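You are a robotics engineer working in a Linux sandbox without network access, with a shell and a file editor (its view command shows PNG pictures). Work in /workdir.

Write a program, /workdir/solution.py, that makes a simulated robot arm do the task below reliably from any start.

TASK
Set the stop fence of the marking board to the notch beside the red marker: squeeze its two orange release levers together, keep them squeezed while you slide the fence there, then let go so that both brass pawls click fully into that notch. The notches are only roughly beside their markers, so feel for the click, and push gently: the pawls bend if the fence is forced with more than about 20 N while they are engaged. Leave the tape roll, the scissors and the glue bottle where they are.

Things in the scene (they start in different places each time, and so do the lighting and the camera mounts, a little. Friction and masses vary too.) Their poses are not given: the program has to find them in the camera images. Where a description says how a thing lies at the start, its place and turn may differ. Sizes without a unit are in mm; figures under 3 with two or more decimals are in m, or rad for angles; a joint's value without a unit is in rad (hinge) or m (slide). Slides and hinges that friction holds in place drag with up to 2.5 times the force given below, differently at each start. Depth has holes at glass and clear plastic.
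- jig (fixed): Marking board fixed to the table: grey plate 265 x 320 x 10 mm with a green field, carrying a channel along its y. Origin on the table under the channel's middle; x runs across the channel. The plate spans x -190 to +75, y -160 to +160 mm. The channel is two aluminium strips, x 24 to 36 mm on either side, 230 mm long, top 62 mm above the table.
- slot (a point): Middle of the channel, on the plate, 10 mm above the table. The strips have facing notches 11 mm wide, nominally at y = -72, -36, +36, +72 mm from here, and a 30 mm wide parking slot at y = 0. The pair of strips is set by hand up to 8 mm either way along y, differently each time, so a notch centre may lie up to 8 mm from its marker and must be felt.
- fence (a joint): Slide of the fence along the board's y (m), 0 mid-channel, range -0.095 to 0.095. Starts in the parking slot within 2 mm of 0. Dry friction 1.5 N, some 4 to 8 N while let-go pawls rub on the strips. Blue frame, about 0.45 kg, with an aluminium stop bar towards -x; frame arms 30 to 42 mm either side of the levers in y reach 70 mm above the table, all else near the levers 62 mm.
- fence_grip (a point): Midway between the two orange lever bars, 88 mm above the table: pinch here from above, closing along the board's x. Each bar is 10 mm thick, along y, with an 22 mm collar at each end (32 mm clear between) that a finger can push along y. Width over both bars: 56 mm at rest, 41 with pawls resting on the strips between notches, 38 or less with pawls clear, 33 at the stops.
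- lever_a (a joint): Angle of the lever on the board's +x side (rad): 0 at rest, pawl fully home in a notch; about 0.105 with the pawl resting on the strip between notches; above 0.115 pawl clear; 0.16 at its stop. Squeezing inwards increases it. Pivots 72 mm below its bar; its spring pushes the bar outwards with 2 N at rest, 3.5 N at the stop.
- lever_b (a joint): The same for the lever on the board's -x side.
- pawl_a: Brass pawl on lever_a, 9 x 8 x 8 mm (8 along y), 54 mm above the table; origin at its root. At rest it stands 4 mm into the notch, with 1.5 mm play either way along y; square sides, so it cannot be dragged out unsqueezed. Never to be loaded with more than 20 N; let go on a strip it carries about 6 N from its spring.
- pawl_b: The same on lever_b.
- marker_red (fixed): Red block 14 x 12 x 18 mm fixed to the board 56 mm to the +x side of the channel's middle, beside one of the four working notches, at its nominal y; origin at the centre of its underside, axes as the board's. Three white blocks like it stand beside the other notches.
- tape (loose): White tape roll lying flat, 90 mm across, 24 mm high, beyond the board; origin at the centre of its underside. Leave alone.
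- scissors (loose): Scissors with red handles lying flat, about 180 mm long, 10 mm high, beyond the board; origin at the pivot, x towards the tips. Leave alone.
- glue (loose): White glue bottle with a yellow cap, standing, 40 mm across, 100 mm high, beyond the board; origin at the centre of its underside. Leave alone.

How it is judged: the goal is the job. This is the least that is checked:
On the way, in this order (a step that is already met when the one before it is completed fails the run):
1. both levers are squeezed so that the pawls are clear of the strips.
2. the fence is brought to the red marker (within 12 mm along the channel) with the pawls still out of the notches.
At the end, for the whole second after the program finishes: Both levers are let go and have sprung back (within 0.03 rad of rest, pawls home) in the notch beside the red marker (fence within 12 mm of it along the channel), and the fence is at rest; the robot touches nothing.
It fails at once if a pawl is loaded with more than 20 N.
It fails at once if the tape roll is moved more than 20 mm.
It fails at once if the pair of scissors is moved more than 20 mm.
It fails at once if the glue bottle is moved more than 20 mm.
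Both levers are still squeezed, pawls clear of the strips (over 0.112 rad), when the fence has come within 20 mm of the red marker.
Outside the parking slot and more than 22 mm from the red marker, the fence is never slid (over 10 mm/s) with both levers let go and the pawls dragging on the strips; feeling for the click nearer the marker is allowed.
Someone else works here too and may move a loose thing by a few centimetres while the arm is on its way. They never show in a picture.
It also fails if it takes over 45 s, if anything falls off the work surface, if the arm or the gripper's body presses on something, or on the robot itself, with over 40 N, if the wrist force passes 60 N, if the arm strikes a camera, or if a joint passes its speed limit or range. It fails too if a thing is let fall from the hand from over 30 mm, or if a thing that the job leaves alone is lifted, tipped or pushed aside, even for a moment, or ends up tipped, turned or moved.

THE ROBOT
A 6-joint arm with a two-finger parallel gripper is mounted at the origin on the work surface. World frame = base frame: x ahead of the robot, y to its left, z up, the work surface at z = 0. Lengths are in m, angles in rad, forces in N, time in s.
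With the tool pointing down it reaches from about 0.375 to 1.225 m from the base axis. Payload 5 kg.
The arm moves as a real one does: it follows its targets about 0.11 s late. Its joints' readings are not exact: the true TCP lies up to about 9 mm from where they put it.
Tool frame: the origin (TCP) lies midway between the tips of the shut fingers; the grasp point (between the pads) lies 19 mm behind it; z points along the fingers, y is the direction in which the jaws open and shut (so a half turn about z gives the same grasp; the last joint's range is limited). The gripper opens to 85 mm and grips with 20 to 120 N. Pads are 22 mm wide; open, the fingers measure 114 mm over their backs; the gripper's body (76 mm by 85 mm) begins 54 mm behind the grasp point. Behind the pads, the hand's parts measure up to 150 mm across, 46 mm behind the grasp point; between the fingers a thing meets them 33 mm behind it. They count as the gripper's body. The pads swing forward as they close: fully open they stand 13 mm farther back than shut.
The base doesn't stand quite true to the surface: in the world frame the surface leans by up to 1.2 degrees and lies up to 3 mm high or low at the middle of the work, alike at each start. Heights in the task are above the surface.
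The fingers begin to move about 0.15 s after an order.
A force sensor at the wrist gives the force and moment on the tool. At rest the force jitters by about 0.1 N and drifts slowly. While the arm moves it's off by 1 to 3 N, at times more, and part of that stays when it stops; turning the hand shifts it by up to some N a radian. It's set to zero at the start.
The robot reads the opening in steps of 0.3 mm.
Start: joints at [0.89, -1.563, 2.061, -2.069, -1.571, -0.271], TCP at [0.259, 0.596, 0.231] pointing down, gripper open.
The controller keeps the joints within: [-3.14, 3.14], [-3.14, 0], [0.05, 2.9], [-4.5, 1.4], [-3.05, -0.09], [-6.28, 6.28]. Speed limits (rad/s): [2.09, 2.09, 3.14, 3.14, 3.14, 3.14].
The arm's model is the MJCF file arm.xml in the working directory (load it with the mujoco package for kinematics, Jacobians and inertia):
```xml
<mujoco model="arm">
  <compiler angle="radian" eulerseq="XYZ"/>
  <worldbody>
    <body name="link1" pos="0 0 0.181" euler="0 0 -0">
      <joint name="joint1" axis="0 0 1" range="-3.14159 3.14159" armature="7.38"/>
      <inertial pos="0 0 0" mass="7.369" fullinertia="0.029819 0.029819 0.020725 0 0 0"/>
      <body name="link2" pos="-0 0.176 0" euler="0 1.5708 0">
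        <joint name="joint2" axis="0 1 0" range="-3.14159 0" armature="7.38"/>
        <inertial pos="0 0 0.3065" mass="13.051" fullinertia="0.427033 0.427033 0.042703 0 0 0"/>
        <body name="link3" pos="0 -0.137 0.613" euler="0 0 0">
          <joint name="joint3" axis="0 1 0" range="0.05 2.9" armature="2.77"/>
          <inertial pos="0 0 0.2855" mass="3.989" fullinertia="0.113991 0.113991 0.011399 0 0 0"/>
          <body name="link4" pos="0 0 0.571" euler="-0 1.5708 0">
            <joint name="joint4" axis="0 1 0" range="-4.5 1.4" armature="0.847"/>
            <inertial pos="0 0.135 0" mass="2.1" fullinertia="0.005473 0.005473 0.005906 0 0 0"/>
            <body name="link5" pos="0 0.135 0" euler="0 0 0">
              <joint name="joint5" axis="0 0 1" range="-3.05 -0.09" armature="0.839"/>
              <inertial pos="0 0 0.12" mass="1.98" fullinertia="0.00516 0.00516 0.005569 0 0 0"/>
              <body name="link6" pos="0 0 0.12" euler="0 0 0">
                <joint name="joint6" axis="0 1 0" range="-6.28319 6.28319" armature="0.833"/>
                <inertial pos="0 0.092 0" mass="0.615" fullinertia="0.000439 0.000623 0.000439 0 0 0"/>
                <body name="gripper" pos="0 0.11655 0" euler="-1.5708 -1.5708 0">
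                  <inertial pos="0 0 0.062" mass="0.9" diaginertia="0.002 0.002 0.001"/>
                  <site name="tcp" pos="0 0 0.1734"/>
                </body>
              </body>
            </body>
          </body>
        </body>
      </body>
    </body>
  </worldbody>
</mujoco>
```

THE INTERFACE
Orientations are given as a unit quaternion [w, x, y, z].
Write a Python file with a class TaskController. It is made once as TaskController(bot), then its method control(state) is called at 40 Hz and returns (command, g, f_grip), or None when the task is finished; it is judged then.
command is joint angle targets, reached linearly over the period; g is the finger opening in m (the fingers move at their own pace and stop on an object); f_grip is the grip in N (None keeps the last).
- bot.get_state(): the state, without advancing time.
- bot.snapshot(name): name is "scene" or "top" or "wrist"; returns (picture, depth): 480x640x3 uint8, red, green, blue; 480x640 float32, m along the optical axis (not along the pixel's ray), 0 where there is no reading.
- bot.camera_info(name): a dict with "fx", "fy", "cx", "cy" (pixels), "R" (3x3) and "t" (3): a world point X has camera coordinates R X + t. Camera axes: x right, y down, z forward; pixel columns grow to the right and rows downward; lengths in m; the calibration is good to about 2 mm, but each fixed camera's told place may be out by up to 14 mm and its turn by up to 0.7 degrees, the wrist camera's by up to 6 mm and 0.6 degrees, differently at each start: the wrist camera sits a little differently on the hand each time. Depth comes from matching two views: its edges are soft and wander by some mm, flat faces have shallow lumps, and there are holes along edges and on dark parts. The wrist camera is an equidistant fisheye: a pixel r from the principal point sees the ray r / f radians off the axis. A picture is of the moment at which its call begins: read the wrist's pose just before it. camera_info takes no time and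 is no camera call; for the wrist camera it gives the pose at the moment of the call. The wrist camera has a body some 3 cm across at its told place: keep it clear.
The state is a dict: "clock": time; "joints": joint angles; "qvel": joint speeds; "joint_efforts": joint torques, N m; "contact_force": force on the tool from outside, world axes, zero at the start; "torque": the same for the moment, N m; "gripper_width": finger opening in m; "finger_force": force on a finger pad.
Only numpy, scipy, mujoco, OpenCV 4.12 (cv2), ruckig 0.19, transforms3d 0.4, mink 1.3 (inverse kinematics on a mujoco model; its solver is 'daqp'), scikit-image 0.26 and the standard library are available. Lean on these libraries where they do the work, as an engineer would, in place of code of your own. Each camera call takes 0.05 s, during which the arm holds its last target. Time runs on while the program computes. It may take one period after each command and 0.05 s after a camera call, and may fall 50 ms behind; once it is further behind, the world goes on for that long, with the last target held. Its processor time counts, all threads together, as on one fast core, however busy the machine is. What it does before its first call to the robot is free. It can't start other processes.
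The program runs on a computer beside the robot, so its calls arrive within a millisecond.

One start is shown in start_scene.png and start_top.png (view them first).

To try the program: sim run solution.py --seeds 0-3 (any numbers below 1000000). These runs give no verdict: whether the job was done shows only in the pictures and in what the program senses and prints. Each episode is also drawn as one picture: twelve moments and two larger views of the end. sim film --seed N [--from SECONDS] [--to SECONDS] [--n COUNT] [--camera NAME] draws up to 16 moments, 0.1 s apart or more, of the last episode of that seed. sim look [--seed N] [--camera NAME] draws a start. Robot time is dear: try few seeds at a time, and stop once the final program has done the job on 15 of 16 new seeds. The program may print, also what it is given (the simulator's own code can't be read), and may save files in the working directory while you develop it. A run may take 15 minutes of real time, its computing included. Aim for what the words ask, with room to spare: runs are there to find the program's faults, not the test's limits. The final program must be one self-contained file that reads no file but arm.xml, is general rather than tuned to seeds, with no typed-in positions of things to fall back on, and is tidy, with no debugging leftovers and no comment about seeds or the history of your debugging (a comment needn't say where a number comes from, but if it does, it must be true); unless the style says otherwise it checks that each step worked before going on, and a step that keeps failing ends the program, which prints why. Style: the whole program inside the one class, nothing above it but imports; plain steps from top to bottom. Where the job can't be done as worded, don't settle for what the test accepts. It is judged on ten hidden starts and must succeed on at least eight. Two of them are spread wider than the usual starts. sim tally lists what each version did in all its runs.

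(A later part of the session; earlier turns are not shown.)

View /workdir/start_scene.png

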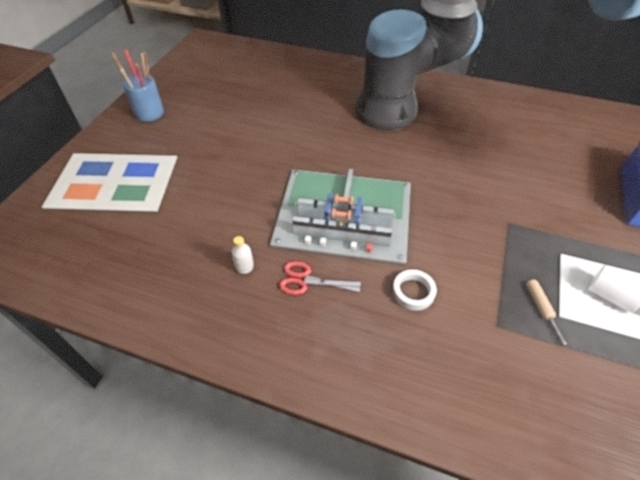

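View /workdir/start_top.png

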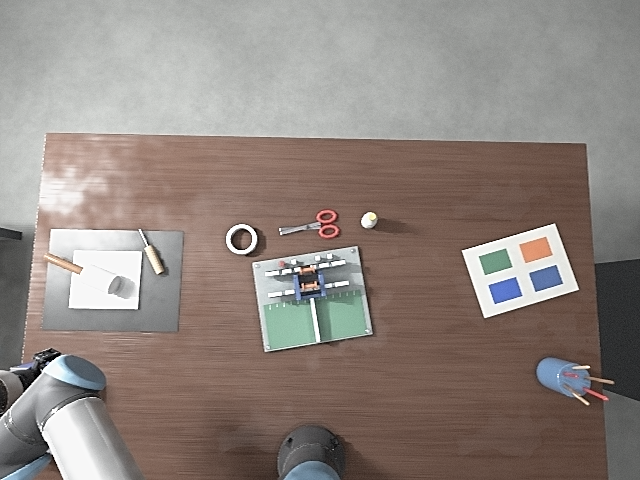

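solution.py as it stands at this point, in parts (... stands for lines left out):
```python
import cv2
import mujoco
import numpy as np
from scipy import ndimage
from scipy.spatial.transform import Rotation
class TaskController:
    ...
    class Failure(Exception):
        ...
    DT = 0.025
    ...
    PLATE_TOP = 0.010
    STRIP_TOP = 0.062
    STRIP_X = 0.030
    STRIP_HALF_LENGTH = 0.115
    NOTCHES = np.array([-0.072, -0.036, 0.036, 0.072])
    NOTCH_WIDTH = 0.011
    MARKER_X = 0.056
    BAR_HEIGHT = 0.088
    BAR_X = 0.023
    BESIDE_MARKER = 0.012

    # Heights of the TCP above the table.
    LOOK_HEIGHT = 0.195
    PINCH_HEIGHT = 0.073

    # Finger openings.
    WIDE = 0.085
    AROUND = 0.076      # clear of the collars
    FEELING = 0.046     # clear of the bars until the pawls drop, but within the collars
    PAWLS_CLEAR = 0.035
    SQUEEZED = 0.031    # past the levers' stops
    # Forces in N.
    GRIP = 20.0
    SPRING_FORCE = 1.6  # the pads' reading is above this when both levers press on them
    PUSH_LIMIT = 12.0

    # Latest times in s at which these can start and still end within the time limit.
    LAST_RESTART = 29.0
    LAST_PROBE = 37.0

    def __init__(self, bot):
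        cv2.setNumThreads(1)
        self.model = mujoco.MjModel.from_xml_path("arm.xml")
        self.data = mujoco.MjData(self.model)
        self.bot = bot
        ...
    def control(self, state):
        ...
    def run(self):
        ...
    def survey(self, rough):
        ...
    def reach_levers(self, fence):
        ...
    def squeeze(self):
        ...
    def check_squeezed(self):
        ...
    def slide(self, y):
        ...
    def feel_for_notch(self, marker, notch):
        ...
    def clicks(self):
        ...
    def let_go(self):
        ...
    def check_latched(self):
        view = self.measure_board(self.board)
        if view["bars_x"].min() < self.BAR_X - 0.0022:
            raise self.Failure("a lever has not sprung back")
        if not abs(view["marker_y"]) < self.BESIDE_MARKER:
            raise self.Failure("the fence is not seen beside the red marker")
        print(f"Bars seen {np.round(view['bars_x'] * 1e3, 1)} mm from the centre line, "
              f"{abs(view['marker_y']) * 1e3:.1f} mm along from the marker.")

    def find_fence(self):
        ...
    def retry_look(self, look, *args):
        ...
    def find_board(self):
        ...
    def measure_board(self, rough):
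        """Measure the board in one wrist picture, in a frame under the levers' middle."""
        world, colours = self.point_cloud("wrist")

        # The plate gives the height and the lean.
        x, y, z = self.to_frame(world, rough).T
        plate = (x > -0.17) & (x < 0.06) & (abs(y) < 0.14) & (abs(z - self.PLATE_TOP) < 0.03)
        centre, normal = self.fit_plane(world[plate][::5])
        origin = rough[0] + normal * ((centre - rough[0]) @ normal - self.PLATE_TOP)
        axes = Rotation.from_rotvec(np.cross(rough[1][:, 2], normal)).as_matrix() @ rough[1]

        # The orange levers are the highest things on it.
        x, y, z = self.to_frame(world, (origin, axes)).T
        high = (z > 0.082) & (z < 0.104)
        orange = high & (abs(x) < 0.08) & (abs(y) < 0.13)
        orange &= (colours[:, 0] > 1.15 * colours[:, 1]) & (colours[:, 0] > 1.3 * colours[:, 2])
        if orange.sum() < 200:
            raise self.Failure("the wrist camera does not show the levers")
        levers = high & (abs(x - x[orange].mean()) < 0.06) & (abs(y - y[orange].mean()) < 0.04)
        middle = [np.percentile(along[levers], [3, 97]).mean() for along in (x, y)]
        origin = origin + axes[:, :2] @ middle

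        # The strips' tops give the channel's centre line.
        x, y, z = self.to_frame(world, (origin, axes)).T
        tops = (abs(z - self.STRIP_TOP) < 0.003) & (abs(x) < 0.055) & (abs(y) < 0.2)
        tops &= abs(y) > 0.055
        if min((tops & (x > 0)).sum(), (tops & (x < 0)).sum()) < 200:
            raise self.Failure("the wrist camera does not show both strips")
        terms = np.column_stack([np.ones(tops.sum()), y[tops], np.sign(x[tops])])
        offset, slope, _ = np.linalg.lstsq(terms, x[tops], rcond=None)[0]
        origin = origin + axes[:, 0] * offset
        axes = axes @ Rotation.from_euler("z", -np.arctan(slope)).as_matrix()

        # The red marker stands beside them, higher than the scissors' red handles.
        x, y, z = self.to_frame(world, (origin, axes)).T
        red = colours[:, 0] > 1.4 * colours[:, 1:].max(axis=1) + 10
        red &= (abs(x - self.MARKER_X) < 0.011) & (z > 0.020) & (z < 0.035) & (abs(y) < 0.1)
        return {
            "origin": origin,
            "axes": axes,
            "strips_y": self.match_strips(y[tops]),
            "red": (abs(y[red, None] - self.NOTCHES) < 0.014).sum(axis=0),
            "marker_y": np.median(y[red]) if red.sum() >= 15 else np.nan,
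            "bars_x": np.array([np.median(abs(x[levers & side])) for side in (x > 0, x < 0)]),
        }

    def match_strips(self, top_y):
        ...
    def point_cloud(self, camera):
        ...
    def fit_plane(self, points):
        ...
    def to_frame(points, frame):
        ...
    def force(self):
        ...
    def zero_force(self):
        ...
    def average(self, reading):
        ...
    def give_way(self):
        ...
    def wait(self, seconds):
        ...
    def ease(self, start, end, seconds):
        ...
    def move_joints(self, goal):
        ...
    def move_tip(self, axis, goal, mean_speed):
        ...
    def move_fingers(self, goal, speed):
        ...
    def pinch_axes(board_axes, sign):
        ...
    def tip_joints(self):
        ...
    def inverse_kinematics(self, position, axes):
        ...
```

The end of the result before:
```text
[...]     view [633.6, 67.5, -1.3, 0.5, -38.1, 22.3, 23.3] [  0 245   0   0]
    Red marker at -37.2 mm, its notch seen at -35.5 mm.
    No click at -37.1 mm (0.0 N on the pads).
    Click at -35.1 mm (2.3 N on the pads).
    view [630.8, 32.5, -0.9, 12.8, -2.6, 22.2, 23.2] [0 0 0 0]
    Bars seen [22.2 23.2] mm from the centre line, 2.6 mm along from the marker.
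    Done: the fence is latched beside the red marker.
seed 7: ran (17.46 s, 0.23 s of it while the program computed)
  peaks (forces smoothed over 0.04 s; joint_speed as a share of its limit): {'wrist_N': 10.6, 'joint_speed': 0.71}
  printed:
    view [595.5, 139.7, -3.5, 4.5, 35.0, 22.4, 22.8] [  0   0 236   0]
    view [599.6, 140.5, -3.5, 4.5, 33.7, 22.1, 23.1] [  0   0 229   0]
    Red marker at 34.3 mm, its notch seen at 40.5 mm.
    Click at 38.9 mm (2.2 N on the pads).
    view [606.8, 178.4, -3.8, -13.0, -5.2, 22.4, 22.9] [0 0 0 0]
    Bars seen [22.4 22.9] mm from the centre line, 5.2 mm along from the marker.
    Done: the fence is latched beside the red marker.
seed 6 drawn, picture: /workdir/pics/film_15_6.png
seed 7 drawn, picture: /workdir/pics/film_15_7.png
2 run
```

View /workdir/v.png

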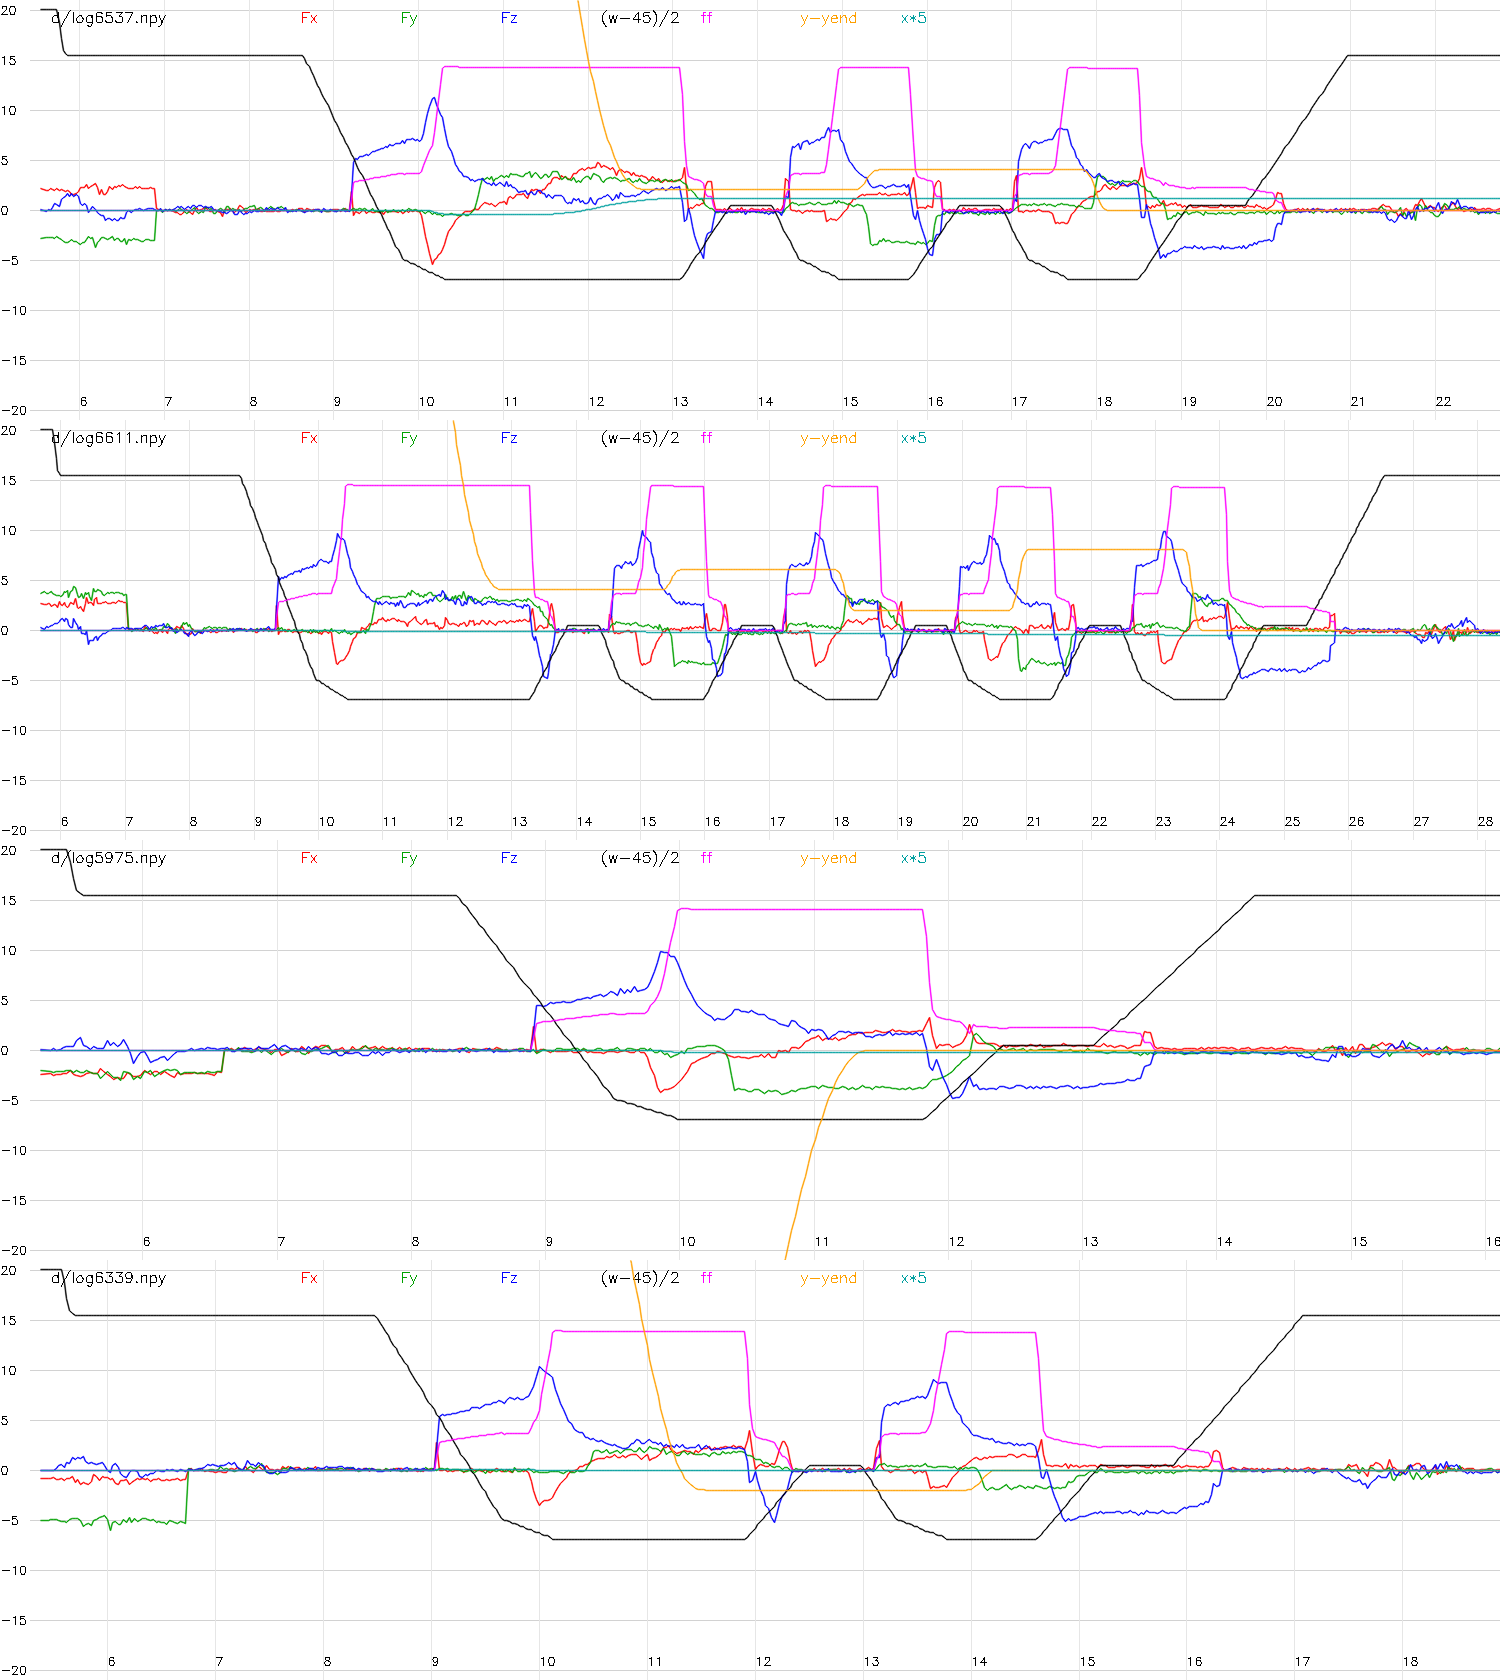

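```bash
cd /workdir; python3 - <<'E'
s=open('solution.py').read()
def rep(a,b):
    global s
    assert s.count(a)==1,a
    s=s.replace(a,b)
rep('''"bars_x": np.array([np.median(abs(x[levers & side])) for side in (x > 0, x < 0)]),''','''"bar_spacing": np.median(x[levers & (x > 0)]) - np.median(x[levers & (x < 0)]),''')
rep('''view["bars_x"].min() < self.BAR_X - 0.0022''','''view["bar_spacing"] < self.BAR_SPACING - 0.0022''')
rep('''{np.round(view['bars_x'] * 1e3, 1)} mm from the centre line, "''','''{view['bar_spacing'] * 1e3:.1f} mm apart, "''')
rep("    BAR_X = 0.023\n","    BAR_SPACING = 0.046  # between the bars' centres, at rest\n")
rep("LAST_PROBE = 37.0","LAST_PROBE = 36.0")
open('solution.py','w').write(s)
E
sim run solution.py --seeds 100-107
```

```text
seed 100: ran (18.77 s, 0.2 s of it while the program computed)
  peaks (forces smoothed over 0.04 s; joint_speed as a share of its limit): {'wrist_N': 13.31, 'joint_speed': 0.71}
  printed:
    Red marker at 71.4 mm, its notch seen at 74.5 mm.
    Click at 74.5 mm (2.4 N on the pads).
    Bars seen 45.2 mm apart, 2.5 mm along from the marker.
    Done: the fence is latched beside the red marker.
seed 101: ran (19.27 s, 0.2 s of it while the program computed)
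  peaks (forces smoothed over 0.04 s; joint_speed as a share of its limit): {'wrist_N': 11.81, 'joint_speed': 0.71}
  printed:
    Red marker at 69.7 mm, its notch seen at 77.9 mm.
    Click at 77.9 mm (2.4 N on the pads).
    Bars seen 45.4 mm apart, 8.1 mm along from the marker.
    Done: the fence is latched beside the red marker.
seed 102: ran (19.27 s, 0.2 s of it while the program computed)
  peaks (forces smoothed over 0.04 s; joint_speed as a share of its limit): {'wrist_N': 16.81, 'joint_speed': 0.71}
  printed:
    Red marker at -69.7 mm, its notch seen at -71.1 mm.
    Click at -71.1 mm (2.3 N on the pads).
    Bars seen 45.2 mm apart, 0.4 mm along from the marker.
    Done: the fence is latched beside the red marker.
seed 103: ran (17.73 s, 0.21 s of it while the program computed)
  peaks (forces smoothed over 0.04 s; joint_speed as a share of its limit): {'wrist_N': 12.39, 'joint_speed': 0.71}
  printed:
    Red marker at -34.4 mm, its notch seen at -41.2 mm.
    Click at -41.2 mm (2.3 N on the pads).
    Bars seen 45.6 mm apart, 5.3 mm along from the marker.
    Done: the fence is latched beside the red marker.
seed 104: ran (17.9 s, 0.17 s of it while the program computed)
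  peaks (forces smoothed over 0.04 s; joint_speed as a share of its limit): {'wrist_N': 11.56, 'joint_speed': 0.71}
  printed:
    Red marker at 37.1 mm, its notch seen at 41.6 mm.
    Click at 41.6 mm (2.3 N on the pads).
    Bars seen 45.6 mm apart, 5.0 mm along from the marker.
    Done: the fence is latched beside the red marker.
seed 105: ran (17.42 s, 0.17 s of it while the program computed)
  peaks (forces smoothed over 0.04 s; joint_speed as a share of its limit): {'wrist_N': 15.15, 'joint_speed': 0.71}
  printed:
    Red marker at -34.2 mm, its notch seen at -39.4 mm.
    Click at -39.4 mm (2.4 N on the pads).
    Bars seen 45.5 mm apart, 4.0 mm along from the marker.
    Done: the fence is latched beside the red marker.
seed 106: ran (17.97 s, 0.17 s of it while the program computed)
  peaks (forces smoothed over 0.04 s; joint_speed as a share of its limit): {'wrist_N': 12.6, 'joint_speed': 0.71}
  printed:
    Red marker at -37.5 mm, its notch seen at -43.4 mm.
    Click at -43.4 mm (2.3 N on the pads).
    Bars seen 45.4 mm apart, 4.8 mm along from the marker.
    Done: the fence is latched beside the red marker.
seed 107: ran (19.02 s, 0.19 s of it while the program computed)
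  peaks (forces smoothed over 0.04 s; joint_speed as a share of its limit): {'wrist_N': 14.68, 'joint_speed': 0.71}
  printed:
    Red marker at 72.0 mm, its notch seen at 66.5 mm.
    Click at 66.5 mm (2.4 N on the pads).
    Bars seen 45.5 mm apart, 5.2 mm along from the marker.
    Done: the fence is latched beside the red marker.
seed 100 drawn, picture: /workdir/pics/film_23_100.png
seed 101 drawn, picture: /workdir/pics/film_23_101.png
seed 102 drawn, picture: /workdir/pics/film_23_102.png
seed 103 drawn, picture: /workdir/pics/film_23_103.png
seed 104 drawn, picture: /workdir/pics/film_23_104.png
seed 105 drawn, picture: /workdir/pics/film_23_105.png
seed 106 drawn, picture: /workdir/pics/film_23_106.png
seed 107 drawn, picture: /workdir/pics/film_23_107.png
8 run
```

View /workdir/pics/film_23_101.png

```bash
cd /workdir; sim film --seed 102 --from 7 --to 18 --n 12 --camera wrist; cp $(ls -t pics/* | head -1) v.png
```

View /workdir/v.png

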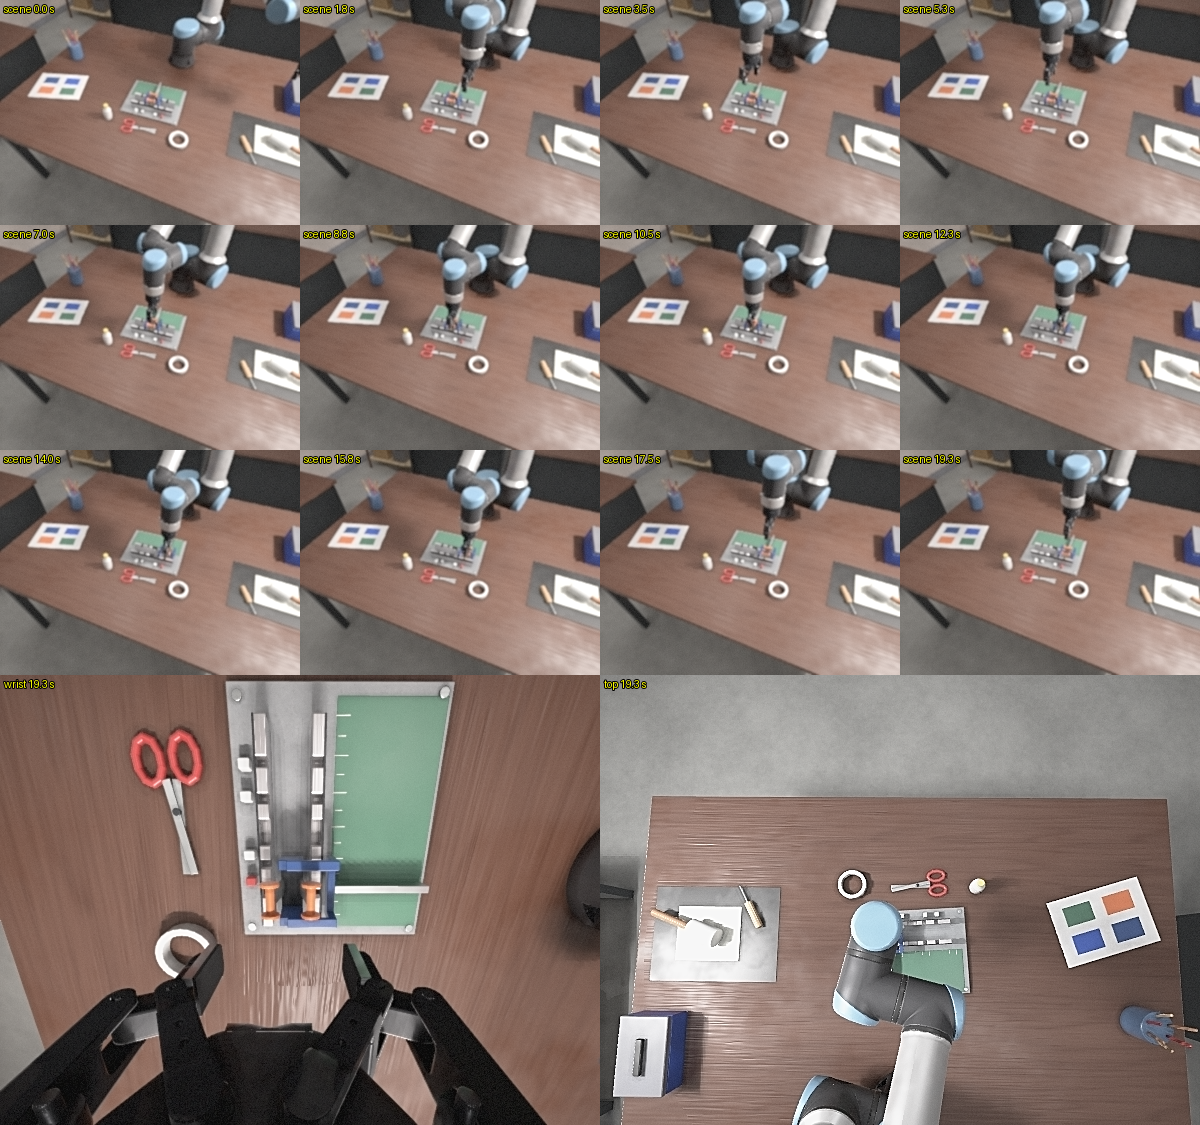

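```text
picture: /workdir/pics/part_0_102.png
```

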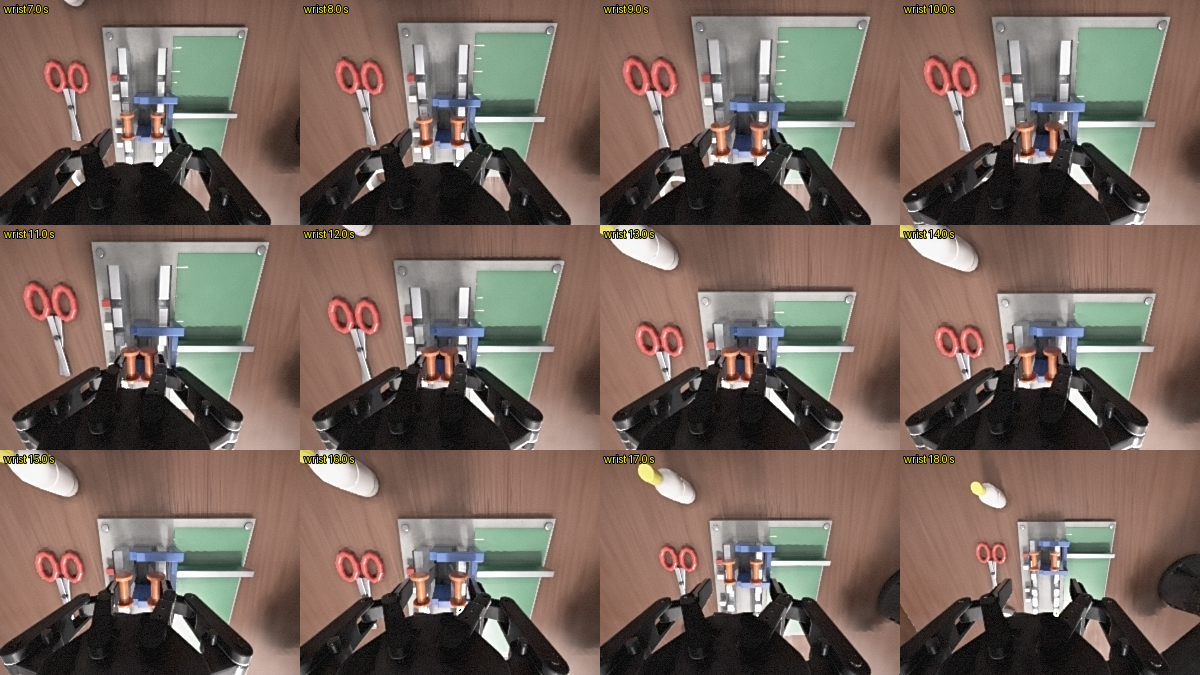

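```bash
cd /workdir; sim run solution.py --seeds 108-115; sim tally
```

```bash
cd /workdir; cat solution.py
```

```text
seed 108: ran (18.91 s, 0.23 s of it while the program computed)
  peaks (forces smoothed over 0.04 s; joint_speed as a share of its limit): {'wrist_N': 13.16, 'joint_speed': 0.71}
  printed:
    Red marker at 70.9 mm, its notch seen at 65.6 mm.
    Click at 65.6 mm (2.4 N on the pads).
    Bars seen 45.5 mm apart, 5.3 mm along from the marker.
    Done: the fence is latched beside the red marker.
seed 109: ran (18.97 s, 0.22 s of it while the program computed)
  peaks (forces smoothed over 0.04 s; joint_speed as a share of its limit): {'wrist_N': 16.63, 'joint_speed': 0.71}
  printed:
    Red marker at 70.8 mm, its notch seen at 67.9 mm.
    Click at 67.9 mm (2.3 N on the pads).
    Bars seen 45.5 mm apart, 3.6 mm along from the marker.
    Done: the fence is latched beside the red marker.
seed 110: ran (18.55 s, 0.23 s of it while the program computed)
  peaks (forces smoothed over 0.04 s; joint_speed as a share of its limit): {'wrist_N': 12.83, 'joint_speed': 0.71}
  printed:
    Red marker at -72.8 mm, its notch seen at -67.7 mm.
    Click at -67.7 mm (2.3 N on the pads).
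    Bars seen 45.7 mm apart, 5.9 mm along from the marker.
    Done: the fence is latched beside the red marker.
seed 111: ran (18.98 s, 0.23 s of it while the program computed)
  peaks (forces smoothed over 0.04 s; joint_speed as a share of its limit): {'wrist_N': 10.32, 'joint_speed': 0.71}
  printed:
    Red marker at 70.4 mm, its notch seen at 65.5 mm.
    Click at 65.5 mm (2.4 N on the pads).
    Bars seen 45.8 mm apart, 5.0 mm along from the marker.
    Done: the fence is latched beside the red marker.
seed 112: ran (18.34 s, 0.19 s of it while the program computed)
  peaks (forces smoothed over 0.04 s; joint_speed as a share of its limit): {'wrist_N': 10.68, 'joint_speed': 0.71}
  printed:
    Red marker at -69.6 mm, its notch seen at -70.6 mm.
    Click at -70.6 mm (2.4 N on the pads).
    Bars seen 45.4 mm apart, 0.2 mm along from the marker.
    Done: the fence is latched beside the red marker.
seed 113: ran (18.07 s, 0.22 s of it while the program computed)
  peaks (forces smoothed over 0.04 s; joint_speed as a share of its limit): {'wrist_N': 13.35, 'joint_speed': 0.71}
  printed:
    Red marker at -37.6 mm, its notch seen at -30.1 mm.
    Click at -30.1 mm (2.3 N on the pads).
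    Bars seen 45.2 mm apart, 9.1 mm along from the marker.
    Done: the fence is latched beside the red marker.
seed 114: ran (19.31 s, 0.18 s of it while the program computed)
  peaks (forces smoothed over 0.04 s; joint_speed as a share of its limit): {'wrist_N': 11.02, 'joint_speed': 0.71}
  printed:
    Red marker at 68.5 mm, its notch seen at 72.3 mm.
    Click at 72.3 mm (2.4 N on the pads).
    Bars seen 45.5 mm apart, 3.9 mm along from the marker.
    Done: the fence is latched beside the red marker.
seed 115: ran (19.25 s, 0.17 s of it while the program computed)
  peaks (forces smoothed over 0.04 s; joint_speed as a share of its limit): {'wrist_N': 13.69, 'joint_speed': 0.71}
  printed:
    Red marker at -70.9 mm, its notch seen at -77.6 mm.
    Click at -77.6 mm (2.4 N on the pads).
    Bars seen 45.4 mm apart, 5.3 mm along from the marker.
    Done: the fence is latched beside the red marker.
seed 108 drawn, picture: /workdir/pics/film_31_108.png
seed 109 drawn, picture: /workdir/pics/film_31_109.png
seed 110 drawn, picture: /workdir/pics/film_31_110.png
seed 111 drawn, picture: /workdir/pics/film_31_111.png
seed 112 drawn, picture: /workdir/pics/film_31_112.png
seed 113 drawn, picture: /workdir/pics/film_31_113.png
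seed 114 drawn, picture: /workdir/pics/film_31_114.png
seed 115 drawn, picture: /workdir/pics/film_31_115.png
8 run
version 1, ex0.py: 4 runs, on seeds 0-3; peak wrist force 0 N, highest fall 0 mm, largest shift of a thing to be left alone 0 mm
version 2, ex1.py: 4 runs, on seeds 0-3; peak wrist force 2 N, highest fall 0 mm, largest shift of a thing to be left alone 0 mm
version 3, dev.py: 3 runs, on seeds 0-2; peak wrist force 21 N, highest fall 0 mm, largest shift of a thing to be left alone 0 mm
version 4, dev.py: 2 runs, on seeds 4-5; peak wrist force 12 N, highest fall 0 mm, largest shift of a thing to be left alone 0 mm
version 5, dev.py: 2 runs, on seeds 6-7; peak wrist force 11 N, highest fall 0 mm, largest shift of a thing to be left alone 0 mm
version 6, solution.py as it stands: 16 runs, on seeds 100-115; peak wrist force 17 N, highest fall 0 mm, largest shift of a thing to be left alone 0 mm
```

```text
import cv2
import mujoco
import numpy as np
from scipy import ndimage
from scipy.spatial.transform import Rotation


class TaskController:
    """Sets the marking board's fence to the notch beside the red marker.

    The job is the generator run(); each yield is one control period. A frame is a
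    pair (origin, axes). Once the board is measured, the hand's target self.tip is
    kept in the board's axes, from the point on the table under the parked levers.
    """

    class Failure(Exception):
        """A step did not work."""

    DT = 0.025

    # The board, in m; heights are above the table.
    PLATE_TOP = 0.010
    STRIP_TOP = 0.062
    STRIP_X = 0.030
    STRIP_HALF_LENGTH = 0.115
    NOTCHES = np.array([-0.072, -0.036, 0.036, 0.072])
    NOTCH_WIDTH = 0.011
    MARKER_X = 0.056
    BAR_HEIGHT = 0.088
    BAR_SPACING = 0.046  # between the bars' centres, at rest
    BESIDE_MARKER = 0.012

    # Heights of the TCP above the table.
    LOOK_HEIGHT = 0.195
    PINCH_HEIGHT = 0.073

    # Finger openings.
    WIDE = 0.085
    AROUND = 0.076      # clear of the collars
    FEELING = 0.046     # clear of the bars until the pawls drop, but within the collars
    PAWLS_CLEAR = 0.035
    SQUEEZED = 0.031    # past the levers' stops

    # Forces in N.
    GRIP = 20.0
    SPRING_FORCE = 1.6  # the pads' reading is above this when both levers press on them
    PUSH_LIMIT = 12.0

    # Latest times in s at which these can start and still end within the time limit.
    LAST_RESTART = 29.0
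    LAST_PROBE = 36.0

    def __init__(self, bot):
        cv2.setNumThreads(1)
        self.model = mujoco.MjModel.from_xml_path("arm.xml")
        self.data = mujoco.MjData(self.model)
        self.bot = bot
        self.state = bot.get_state()
        self.joints = np.array(self.state["joints"])
        self.opening = self.WIDE
        self.board = None
        self.camera_error = None
        self.hand_axes = None
        self.tip = None
        self.force_zero = np.zeros(3)
        self.steps = self.run()

    def control(self, state):
        self.state = state
        try:
            next(self.steps)
        except StopIteration:
            return None
        return self.joints.copy(), self.opening, self.GRIP

    # ---------------------------------------------------------------- the job

    def run(self):
        try:
            rough = yield from self.retry_look(self.find_board)
            marker, notch = yield from self.survey(rough)
            fence = 0.0
            for tries_left in (1, 0):
                try:
                    yield from self.reach_levers(fence)
                    yield from self.squeeze()
                    yield from self.slide(notch)
                    yield from self.feel_for_notch(marker, notch)
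                    yield from self.let_go()
                    yield from self.retry_look(self.check_latched)
                    print("Done: the fence is latched beside the red marker.")
                    return
                except self.Failure as why:
                    yield from self.let_go()
                    if not tries_left or self.state["clock"] > self.LAST_RESTART:
                        raise
                    print(f"Trying again: {why}.")
                    fence = yield from self.retry_look(self.find_fence)
        except self.Failure as why:
            print(f"Giving up: {why}.")

    def survey(self, rough):
        """Measure the board's frame; return the y of the red marker and of its notch.

        The two views are half a turn apart, so that the sideways error of the
        camera's mount cancels in their mean.
        """
        origin, axes = rough
        over = origin + [0, 0, self.LOOK_HEIGHT]
        first = self.inverse_kinematics(over, self.pinch_axes(axes, 1))
        second = first - [0, 0, 0, 0, 0, np.copysign(np.pi, first[5])]
        views = []
        for joints in (first, second):
            yield from self.move_joints(joints)
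            yield from self.wait(0.4)
            views.append((yield from self.retry_look(self.measure_board, rough)))

        origins = np.array([view["origin"] for view in views])
        if np.linalg.norm(origins[0] - origins[1]) > 0.03:
            raise self.Failure("the two close views of the board disagree")
        turns = Rotation.from_matrix([view["axes"] for view in views])
        self.board = origins.mean(axis=0), turns.mean().as_matrix()
        self.hand_axes = self.pinch_axes(self.board[1], -1)
        self.camera_error = origins[1] - self.board[0]

        red = views[0]["red"] + views[1]["red"]
        if red.max() < 30 or red.max() < 0.75 * red.sum():
            raise self.Failure("no single red marker is seen beside the notches")
        nominal = self.NOTCHES[red.argmax()]
        notch = nominal + np.mean([view["strips_y"] for view in views])
        marker = np.nanmean([view["marker_y"] for view in views])
        print(f"Red marker at {marker * 1e3:.1f} mm, its notch seen at {notch * 1e3:.1f} mm.")
        return marker, notch

    def reach_levers(self, fence):
        self.opening = self.AROUND
        self.tip = np.array([0, fence, self.BAR_HEIGHT + 0.025])
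        yield from self.move_joints(self.tip_joints())
        yield from self.zero_force()
        for _ in self.move_tip(2, self.PINCH_HEIGHT, 0.035):
            if self.force()[2] > self.PUSH_LIMIT:
                raise self.Failure("the fingers met something on the way down")
            yield
        yield from self.zero_force()

    def squeeze(self):
        """Close on the levers, meeting their stops slowly."""
        for phase in (self.move_fingers(self.PAWLS_CLEAR, 0.035),
                      self.move_fingers(self.SQUEEZED, 0.009),
                      self.wait(0.35)):
            for _ in phase:
                self.give_way()
                yield
        self.check_squeezed()

    def check_squeezed(self):
        if self.state["gripper_width"] > self.PAWLS_CLEAR:
            raise self.Failure("the levers are not squeezed far enough to clear the pawls")
        if self.state["finger_force"] < self.SPRING_FORCE:
            raise self.Failure("the levers are not between the fingers")

    def slide(self, y):
        for phase in (self.move_tip(1, y, 0.03), self.wait(0.15)):
            for _ in phase:
                self.check_squeezed()
                if abs(self.force()[1]) > self.PUSH_LIMIT:
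                    raise self.Failure("the fence does not slide freely")
                self.give_way()
                yield

    def feel_for_notch(self, marker, notch):
        """Feel for the click where the notch was seen, then ever farther to either side.

        The steps are shorter than the pawls' play, and the fence moves only while
        squeezed, so it is never pushed against an engaged pawl.
        """
        if (yield from self.clicks()):
            return
        places = notch + 0.002 * np.outer(np.arange(1, 10), [1, -1]).ravel()
        for y in places[abs(places - marker) < self.BESIDE_MARKER]:
            if self.state["clock"] > self.LAST_PROBE:
                break
            yield from self.squeeze()
            yield from self.slide(y)
            if (yield from self.clicks()):
                return
        raise self.Failure("no click is felt beside the red marker")

    def clicks(self):
        """Ease the squeeze: only over a notch do both levers follow the pads outwards."""
        yield from self.move_fingers(self.FEELING, 0.025)
        yield from self.wait(0.3)
        pressure = yield from self.average("finger_force")
        clicked = pressure > self.SPRING_FORCE
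        print(f"{'Click' if clicked else 'No click'} at {self.tip[1] * 1e3:.1f} mm "
              f"({pressure:.1f} N on the pads).")
        return clicked

    def let_go(self):
        yield from self.wait(0.2)
        yield from self.move_fingers(self.AROUND, 0.025)
        yield from self.wait(0.35)
        yield from self.move_tip(2, self.LOOK_HEIGHT, 0.1)
        yield from self.wait(0.4)

    def check_latched(self):
        view = self.measure_board(self.board)
        if view["bar_spacing"] < self.BAR_SPACING - 0.0022:
            raise self.Failure("a lever has not sprung back")
        if not abs(view["marker_y"]) < self.BESIDE_MARKER:
            raise self.Failure("the fence is not seen beside the red marker")
        print(f"Bars seen {view['bar_spacing'] * 1e3:.1f} mm apart, "
              f"{abs(view['marker_y']) * 1e3:.1f} mm along from the marker.")

    def find_fence(self):
        view = self.measure_board(self.board)
        return self.to_frame(view["origin"] - self.camera_error, self.board)[1]

    # ----------------------------------------------------------------- seeing

    def retry_look(self, look, *args):
        for _ in range(2):
            try:
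                return look(*args)
            except self.Failure:
                yield from self.wait(0.2)
        return look(*args)

    def find_board(self):
        """Rough frame of the board: its relief, matched in the top camera's height map."""
        cell, corner, shape = 0.005, np.array([0.1, -0.7]), (220, 280)
        points, _ = self.point_cloud("top")
        index = np.round((points[:, :2] - corner) / cell).astype(int)
        inside = np.all((index >= 0) & (index < shape), axis=1)
        points, index = points[inside], np.ravel_multi_index(index[inside].T, shape)
        centre, normal = self.fit_plane(points[abs(points[:, 2]) < 0.05][::10])
        height = np.clip((points - centre) @ normal, 0, self.STRIP_TOP)
        count = np.bincount(index, minlength=np.prod(shape))
        total = np.bincount(index, height, minlength=np.prod(shape))
        relief = np.sqrt(total / np.maximum(count, 1)).reshape(shape).astype(np.float32)

        half = 42
        raised = (ndimage.uniform_filter(relief, 15) > np.sqrt(self.PLATE_TOP)).astype(np.uint8)
        relief = np.pad(relief, half)
        u, v = np.mgrid[-half:half + 1, -half:half + 1] * cell
        matches = []
        for yaw in np.radians(np.arange(-180, 180, 4)):
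            x = u * np.cos(yaw) + v * np.sin(yaw)
            y = v * np.cos(yaw) - u * np.sin(yaw)
            plate = (x > -0.190) & (x < 0.075) & (abs(y) < 0.160)
            strips = (abs(abs(x) - self.STRIP_X) < 0.008) & (abs(y) < self.STRIP_HALF_LENGTH)
            fence = (abs(x) < self.STRIP_X) & (abs(y) < 0.042)
            template = np.sqrt(np.where(strips | fence, self.STRIP_TOP, plate * self.PLATE_TOP))
            scores = cv2.matchTemplate(relief, template.astype(np.float32), cv2.TM_CCOEFF_NORMED)
            _, score, _, (column, row) = cv2.minMaxLoc(scores, raised)
            matches.append((score, yaw, row, column))
        score, yaw, row, column = max(matches)
        if score < 0.5:
            raise self.Failure("the top camera does not show the board")
        origin = np.append(corner + cell * np.array([row, column]), 0)
        return origin, Rotation.from_euler("z", yaw).as_matrix()

    def measure_board(self, rough):
        """Measure the board in one wrist picture, in a frame under the levers' middle."""
        world, colours = self.point_cloud("wrist")

        # The plate gives the height and the lean.
        x, y, z = self.to_frame(world, rough).T
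        plate = (x > -0.17) & (x < 0.06) & (abs(y) < 0.14) & (abs(z - self.PLATE_TOP) < 0.03)
        centre, normal = self.fit_plane(world[plate][::5])
        origin = rough[0] + normal * ((centre - rough[0]) @ normal - self.PLATE_TOP)
        axes = Rotation.from_rotvec(np.cross(rough[1][:, 2], normal)).as_matrix() @ rough[1]

        # The orange levers are the highest things on it.
        x, y, z = self.to_frame(world, (origin, axes)).T
        high = (z > 0.082) & (z < 0.104)
        orange = high & (abs(x) < 0.08) & (abs(y) < 0.13)
        orange &= (colours[:, 0] > 1.15 * colours[:, 1]) & (colours[:, 0] > 1.3 * colours[:, 2])
        if orange.sum() < 200:
            raise self.Failure("the wrist camera does not show the levers")
        levers = high & (abs(x - x[orange].mean()) < 0.06) & (abs(y - y[orange].mean()) < 0.04)
        middle = [np.percentile(along[levers], [3, 97]).mean() for along in (x, y)]
        origin = origin + axes[:, :2] @ middle

        # The strips' tops give the channel's centre line.
        x, y, z = self.to_frame(world, (origin, axes)).T
        tops = (abs(z - self.STRIP_TOP) < 0.003) & (abs(x) < 0.055) & (abs(y) < 0.2)
        tops &= abs(y) > 0.055
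        if min((tops & (x > 0)).sum(), (tops & (x < 0)).sum()) < 200:
            raise self.Failure("the wrist camera does not show both strips")
        terms = np.column_stack([np.ones(tops.sum()), y[tops], np.sign(x[tops])])
        offset, slope, _ = np.linalg.lstsq(terms, x[tops], rcond=None)[0]
        origin = origin + axes[:, 0] * offset
        axes = axes @ Rotation.from_euler("z", -np.arctan(slope)).as_matrix()

        # The red marker stands beside them, higher than the scissors' red handles.
        x, y, z = self.to_frame(world, (origin, axes)).T
        red = colours[:, 0] > 1.4 * colours[:, 1:].max(axis=1) + 10
        red &= (abs(x - self.MARKER_X) < 0.011) & (z > 0.020) & (z < 0.035) & (abs(y) < 0.1)
        return {
            "origin": origin,
            "axes": axes,
            "strips_y": self.match_strips(y[tops]),
            "red": (abs(y[red, None] - self.NOTCHES) < 0.014).sum(axis=0),
            "marker_y": np.median(y[red]) if red.sum() >= 15 else np.nan,
            "bar_spacing": np.median(x[levers & (x > 0)]) - np.median(x[levers & (x < 0)]),
        }

    def match_strips(self, top_y):
        """The y of the strips' middle that best explains their ends and outer notches."""
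        step = 0.00025
        edges = np.arange(-0.14, 0.14, step)
        y = edges[:-1] + step / 2
        density = ndimage.gaussian_filter1d(np.histogram(top_y, edges)[0].astype(float), 4)
        solid = density / np.maximum(ndimage.maximum_filter1d(density, 100), 1) - 0.5
        shifts = np.arange(-0.013, 0.013, step)
        along = abs(y - shifts[:, None])
        strip = along < self.STRIP_HALF_LENGTH
        strip &= abs(along - self.NOTCHES[-1]) > self.NOTCH_WIDTH / 2
        return shifts[np.argmax(ndimage.gaussian_filter1d(strip @ solid, 4))]

    def point_cloud(self, camera):
        """World points and colours of the pixels that have a depth reading."""
        info = self.bot.camera_info(camera)
        picture, depth = self.bot.snapshot(camera)
        rows, columns = np.nonzero(depth > 0)
        x = (columns - info["cx"]) / info["fx"]
        y = (rows - info["cy"]) / info["fy"]
        if camera == "wrist":
            angle = np.maximum(np.hypot(x, y), 1e-9)
            x, y = np.array([x, y]) * np.tan(angle) / angle
        seen = np.column_stack([x, y, np.ones_like(x)]) * depth[rows, columns, None]
        return (seen - info["t"]) @ info["R"], picture[rows, columns].astype(float)

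    def fit_plane(self, points):
        """A point on, and the normal of, the near-level plane that holds most points."""
        terms = np.column_stack([points[:, :2], np.ones(len(points))])
        keep = np.ones(len(points), bool)
        for tolerance in (0.02, 0.01, 0.006, 0.004, 0.003, 0.003):
            if keep.sum() < 200:
                raise self.Failure("too few depth readings on the table or the plate")
            plane = np.linalg.lstsq(terms[keep], points[keep, 2], rcond=None)[0]
            keep = abs(terms @ plane - points[:, 2]) < tolerance
        normal = np.append(-plane[:2], 1)
        return points[keep].mean(axis=0), normal / np.linalg.norm(normal)

    @staticmethod
    def to_frame(points, frame):
        return (points - frame[0]) @ frame[1]

    # ---------------------------------------------------------------- feeling

    def force(self):
        """Force on the hand, in the board's axes."""
        return (self.state["contact_force"] - self.force_zero) @ self.board[1]

    def zero_force(self):
        yield from self.wait(0.25)
        self.force_zero = yield from self.average("contact_force")

    def average(self, reading):
        samples = []
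        for _ in self.wait(0.15):
            yield
            samples.append(self.state[reading])
        return np.mean(samples, axis=0)

    def give_way(self):
        """Yield across the channel and in height to forces beyond the sensor's error."""
        force = self.force() * [1, 0, 1]
        excess = force - np.clip(force, -2.5, 2.5)
        self.tip += np.clip(0.0002 * excess, -0.003, 0.003) * self.DT
        self.joints = self.tip_joints()

    # ----------------------------------------------------------------- moving

    def wait(self, seconds):
        for _ in range(round(seconds / self.DT)):
            yield

    def ease(self, start, end, seconds):
        """Minimum-jerk values from start to end, one for each period."""
        t = np.linspace(0, 1, int(max(seconds, 0.3) / self.DT) + 2)[1:]
        return [start + (end - start) * s for s in t**3 * (10 - 15 * t + 6 * t**2)]

    def move_joints(self, goal):
        mean_speeds = np.array([0.65, 0.65, 0.65, 1.2, 1.2, 1.2])
        seconds = max(0.9, np.max(abs(goal - self.joints) / mean_speeds))
        for joints in self.ease(self.joints, goal, seconds):
            self.joints = joints
            yield

    def move_tip(self, axis, goal, mean_speed):
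        """Move the hand along one of the board's axes."""
        start = self.tip[axis]
        for value in self.ease(start, goal, abs(goal - start) / mean_speed):
            self.tip[axis] = value
            self.joints = self.tip_joints()
            yield

    def move_fingers(self, goal, speed):
        count = int(abs(goal - self.opening) / speed / self.DT) + 2
        for opening in np.linspace(self.opening, goal, count):
            self.opening = float(opening)
            yield

    @staticmethod
    def pinch_axes(board_axes, sign):
        """Tool axes that point down at the board and close along its x, either way round."""
        x, y, z = board_axes.T
        return np.column_stack([sign * y, sign * x, -z])

    def tip_joints(self):
        return self.inverse_kinematics(self.board[0] + self.board[1] @ self.tip, self.hand_axes)

    def inverse_kinematics(self, position, axes):
        joints = self.joints.copy()
        jacobian = np.zeros((6, 6))
        tcp = self.data.site("tcp")
        low, high = self.model.jnt_range.T
        for _ in range(100):
            self.data.qpos[:] = joints
            mujoco.mj_fwdPosition(self.model, self.data)
            turn = Rotation.from_matrix(axes @ tcp.xmat.reshape(3, 3).T).as_rotvec()
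            error = np.concatenate([position - tcp.xpos, turn])
            if np.linalg.norm(error) < 1e-6:
                return joints
            mujoco.mj_jacSite(self.model, self.data, jacobian[:3], jacobian[3:], tcp.id)
            step = np.linalg.lstsq(jacobian, error, rcond=None)[0]
            joints = np.clip(joints + step * min(1, 0.3 / abs(step).max()), low, high)
        raise self.Failure("the board is out of the arm's reach")
```

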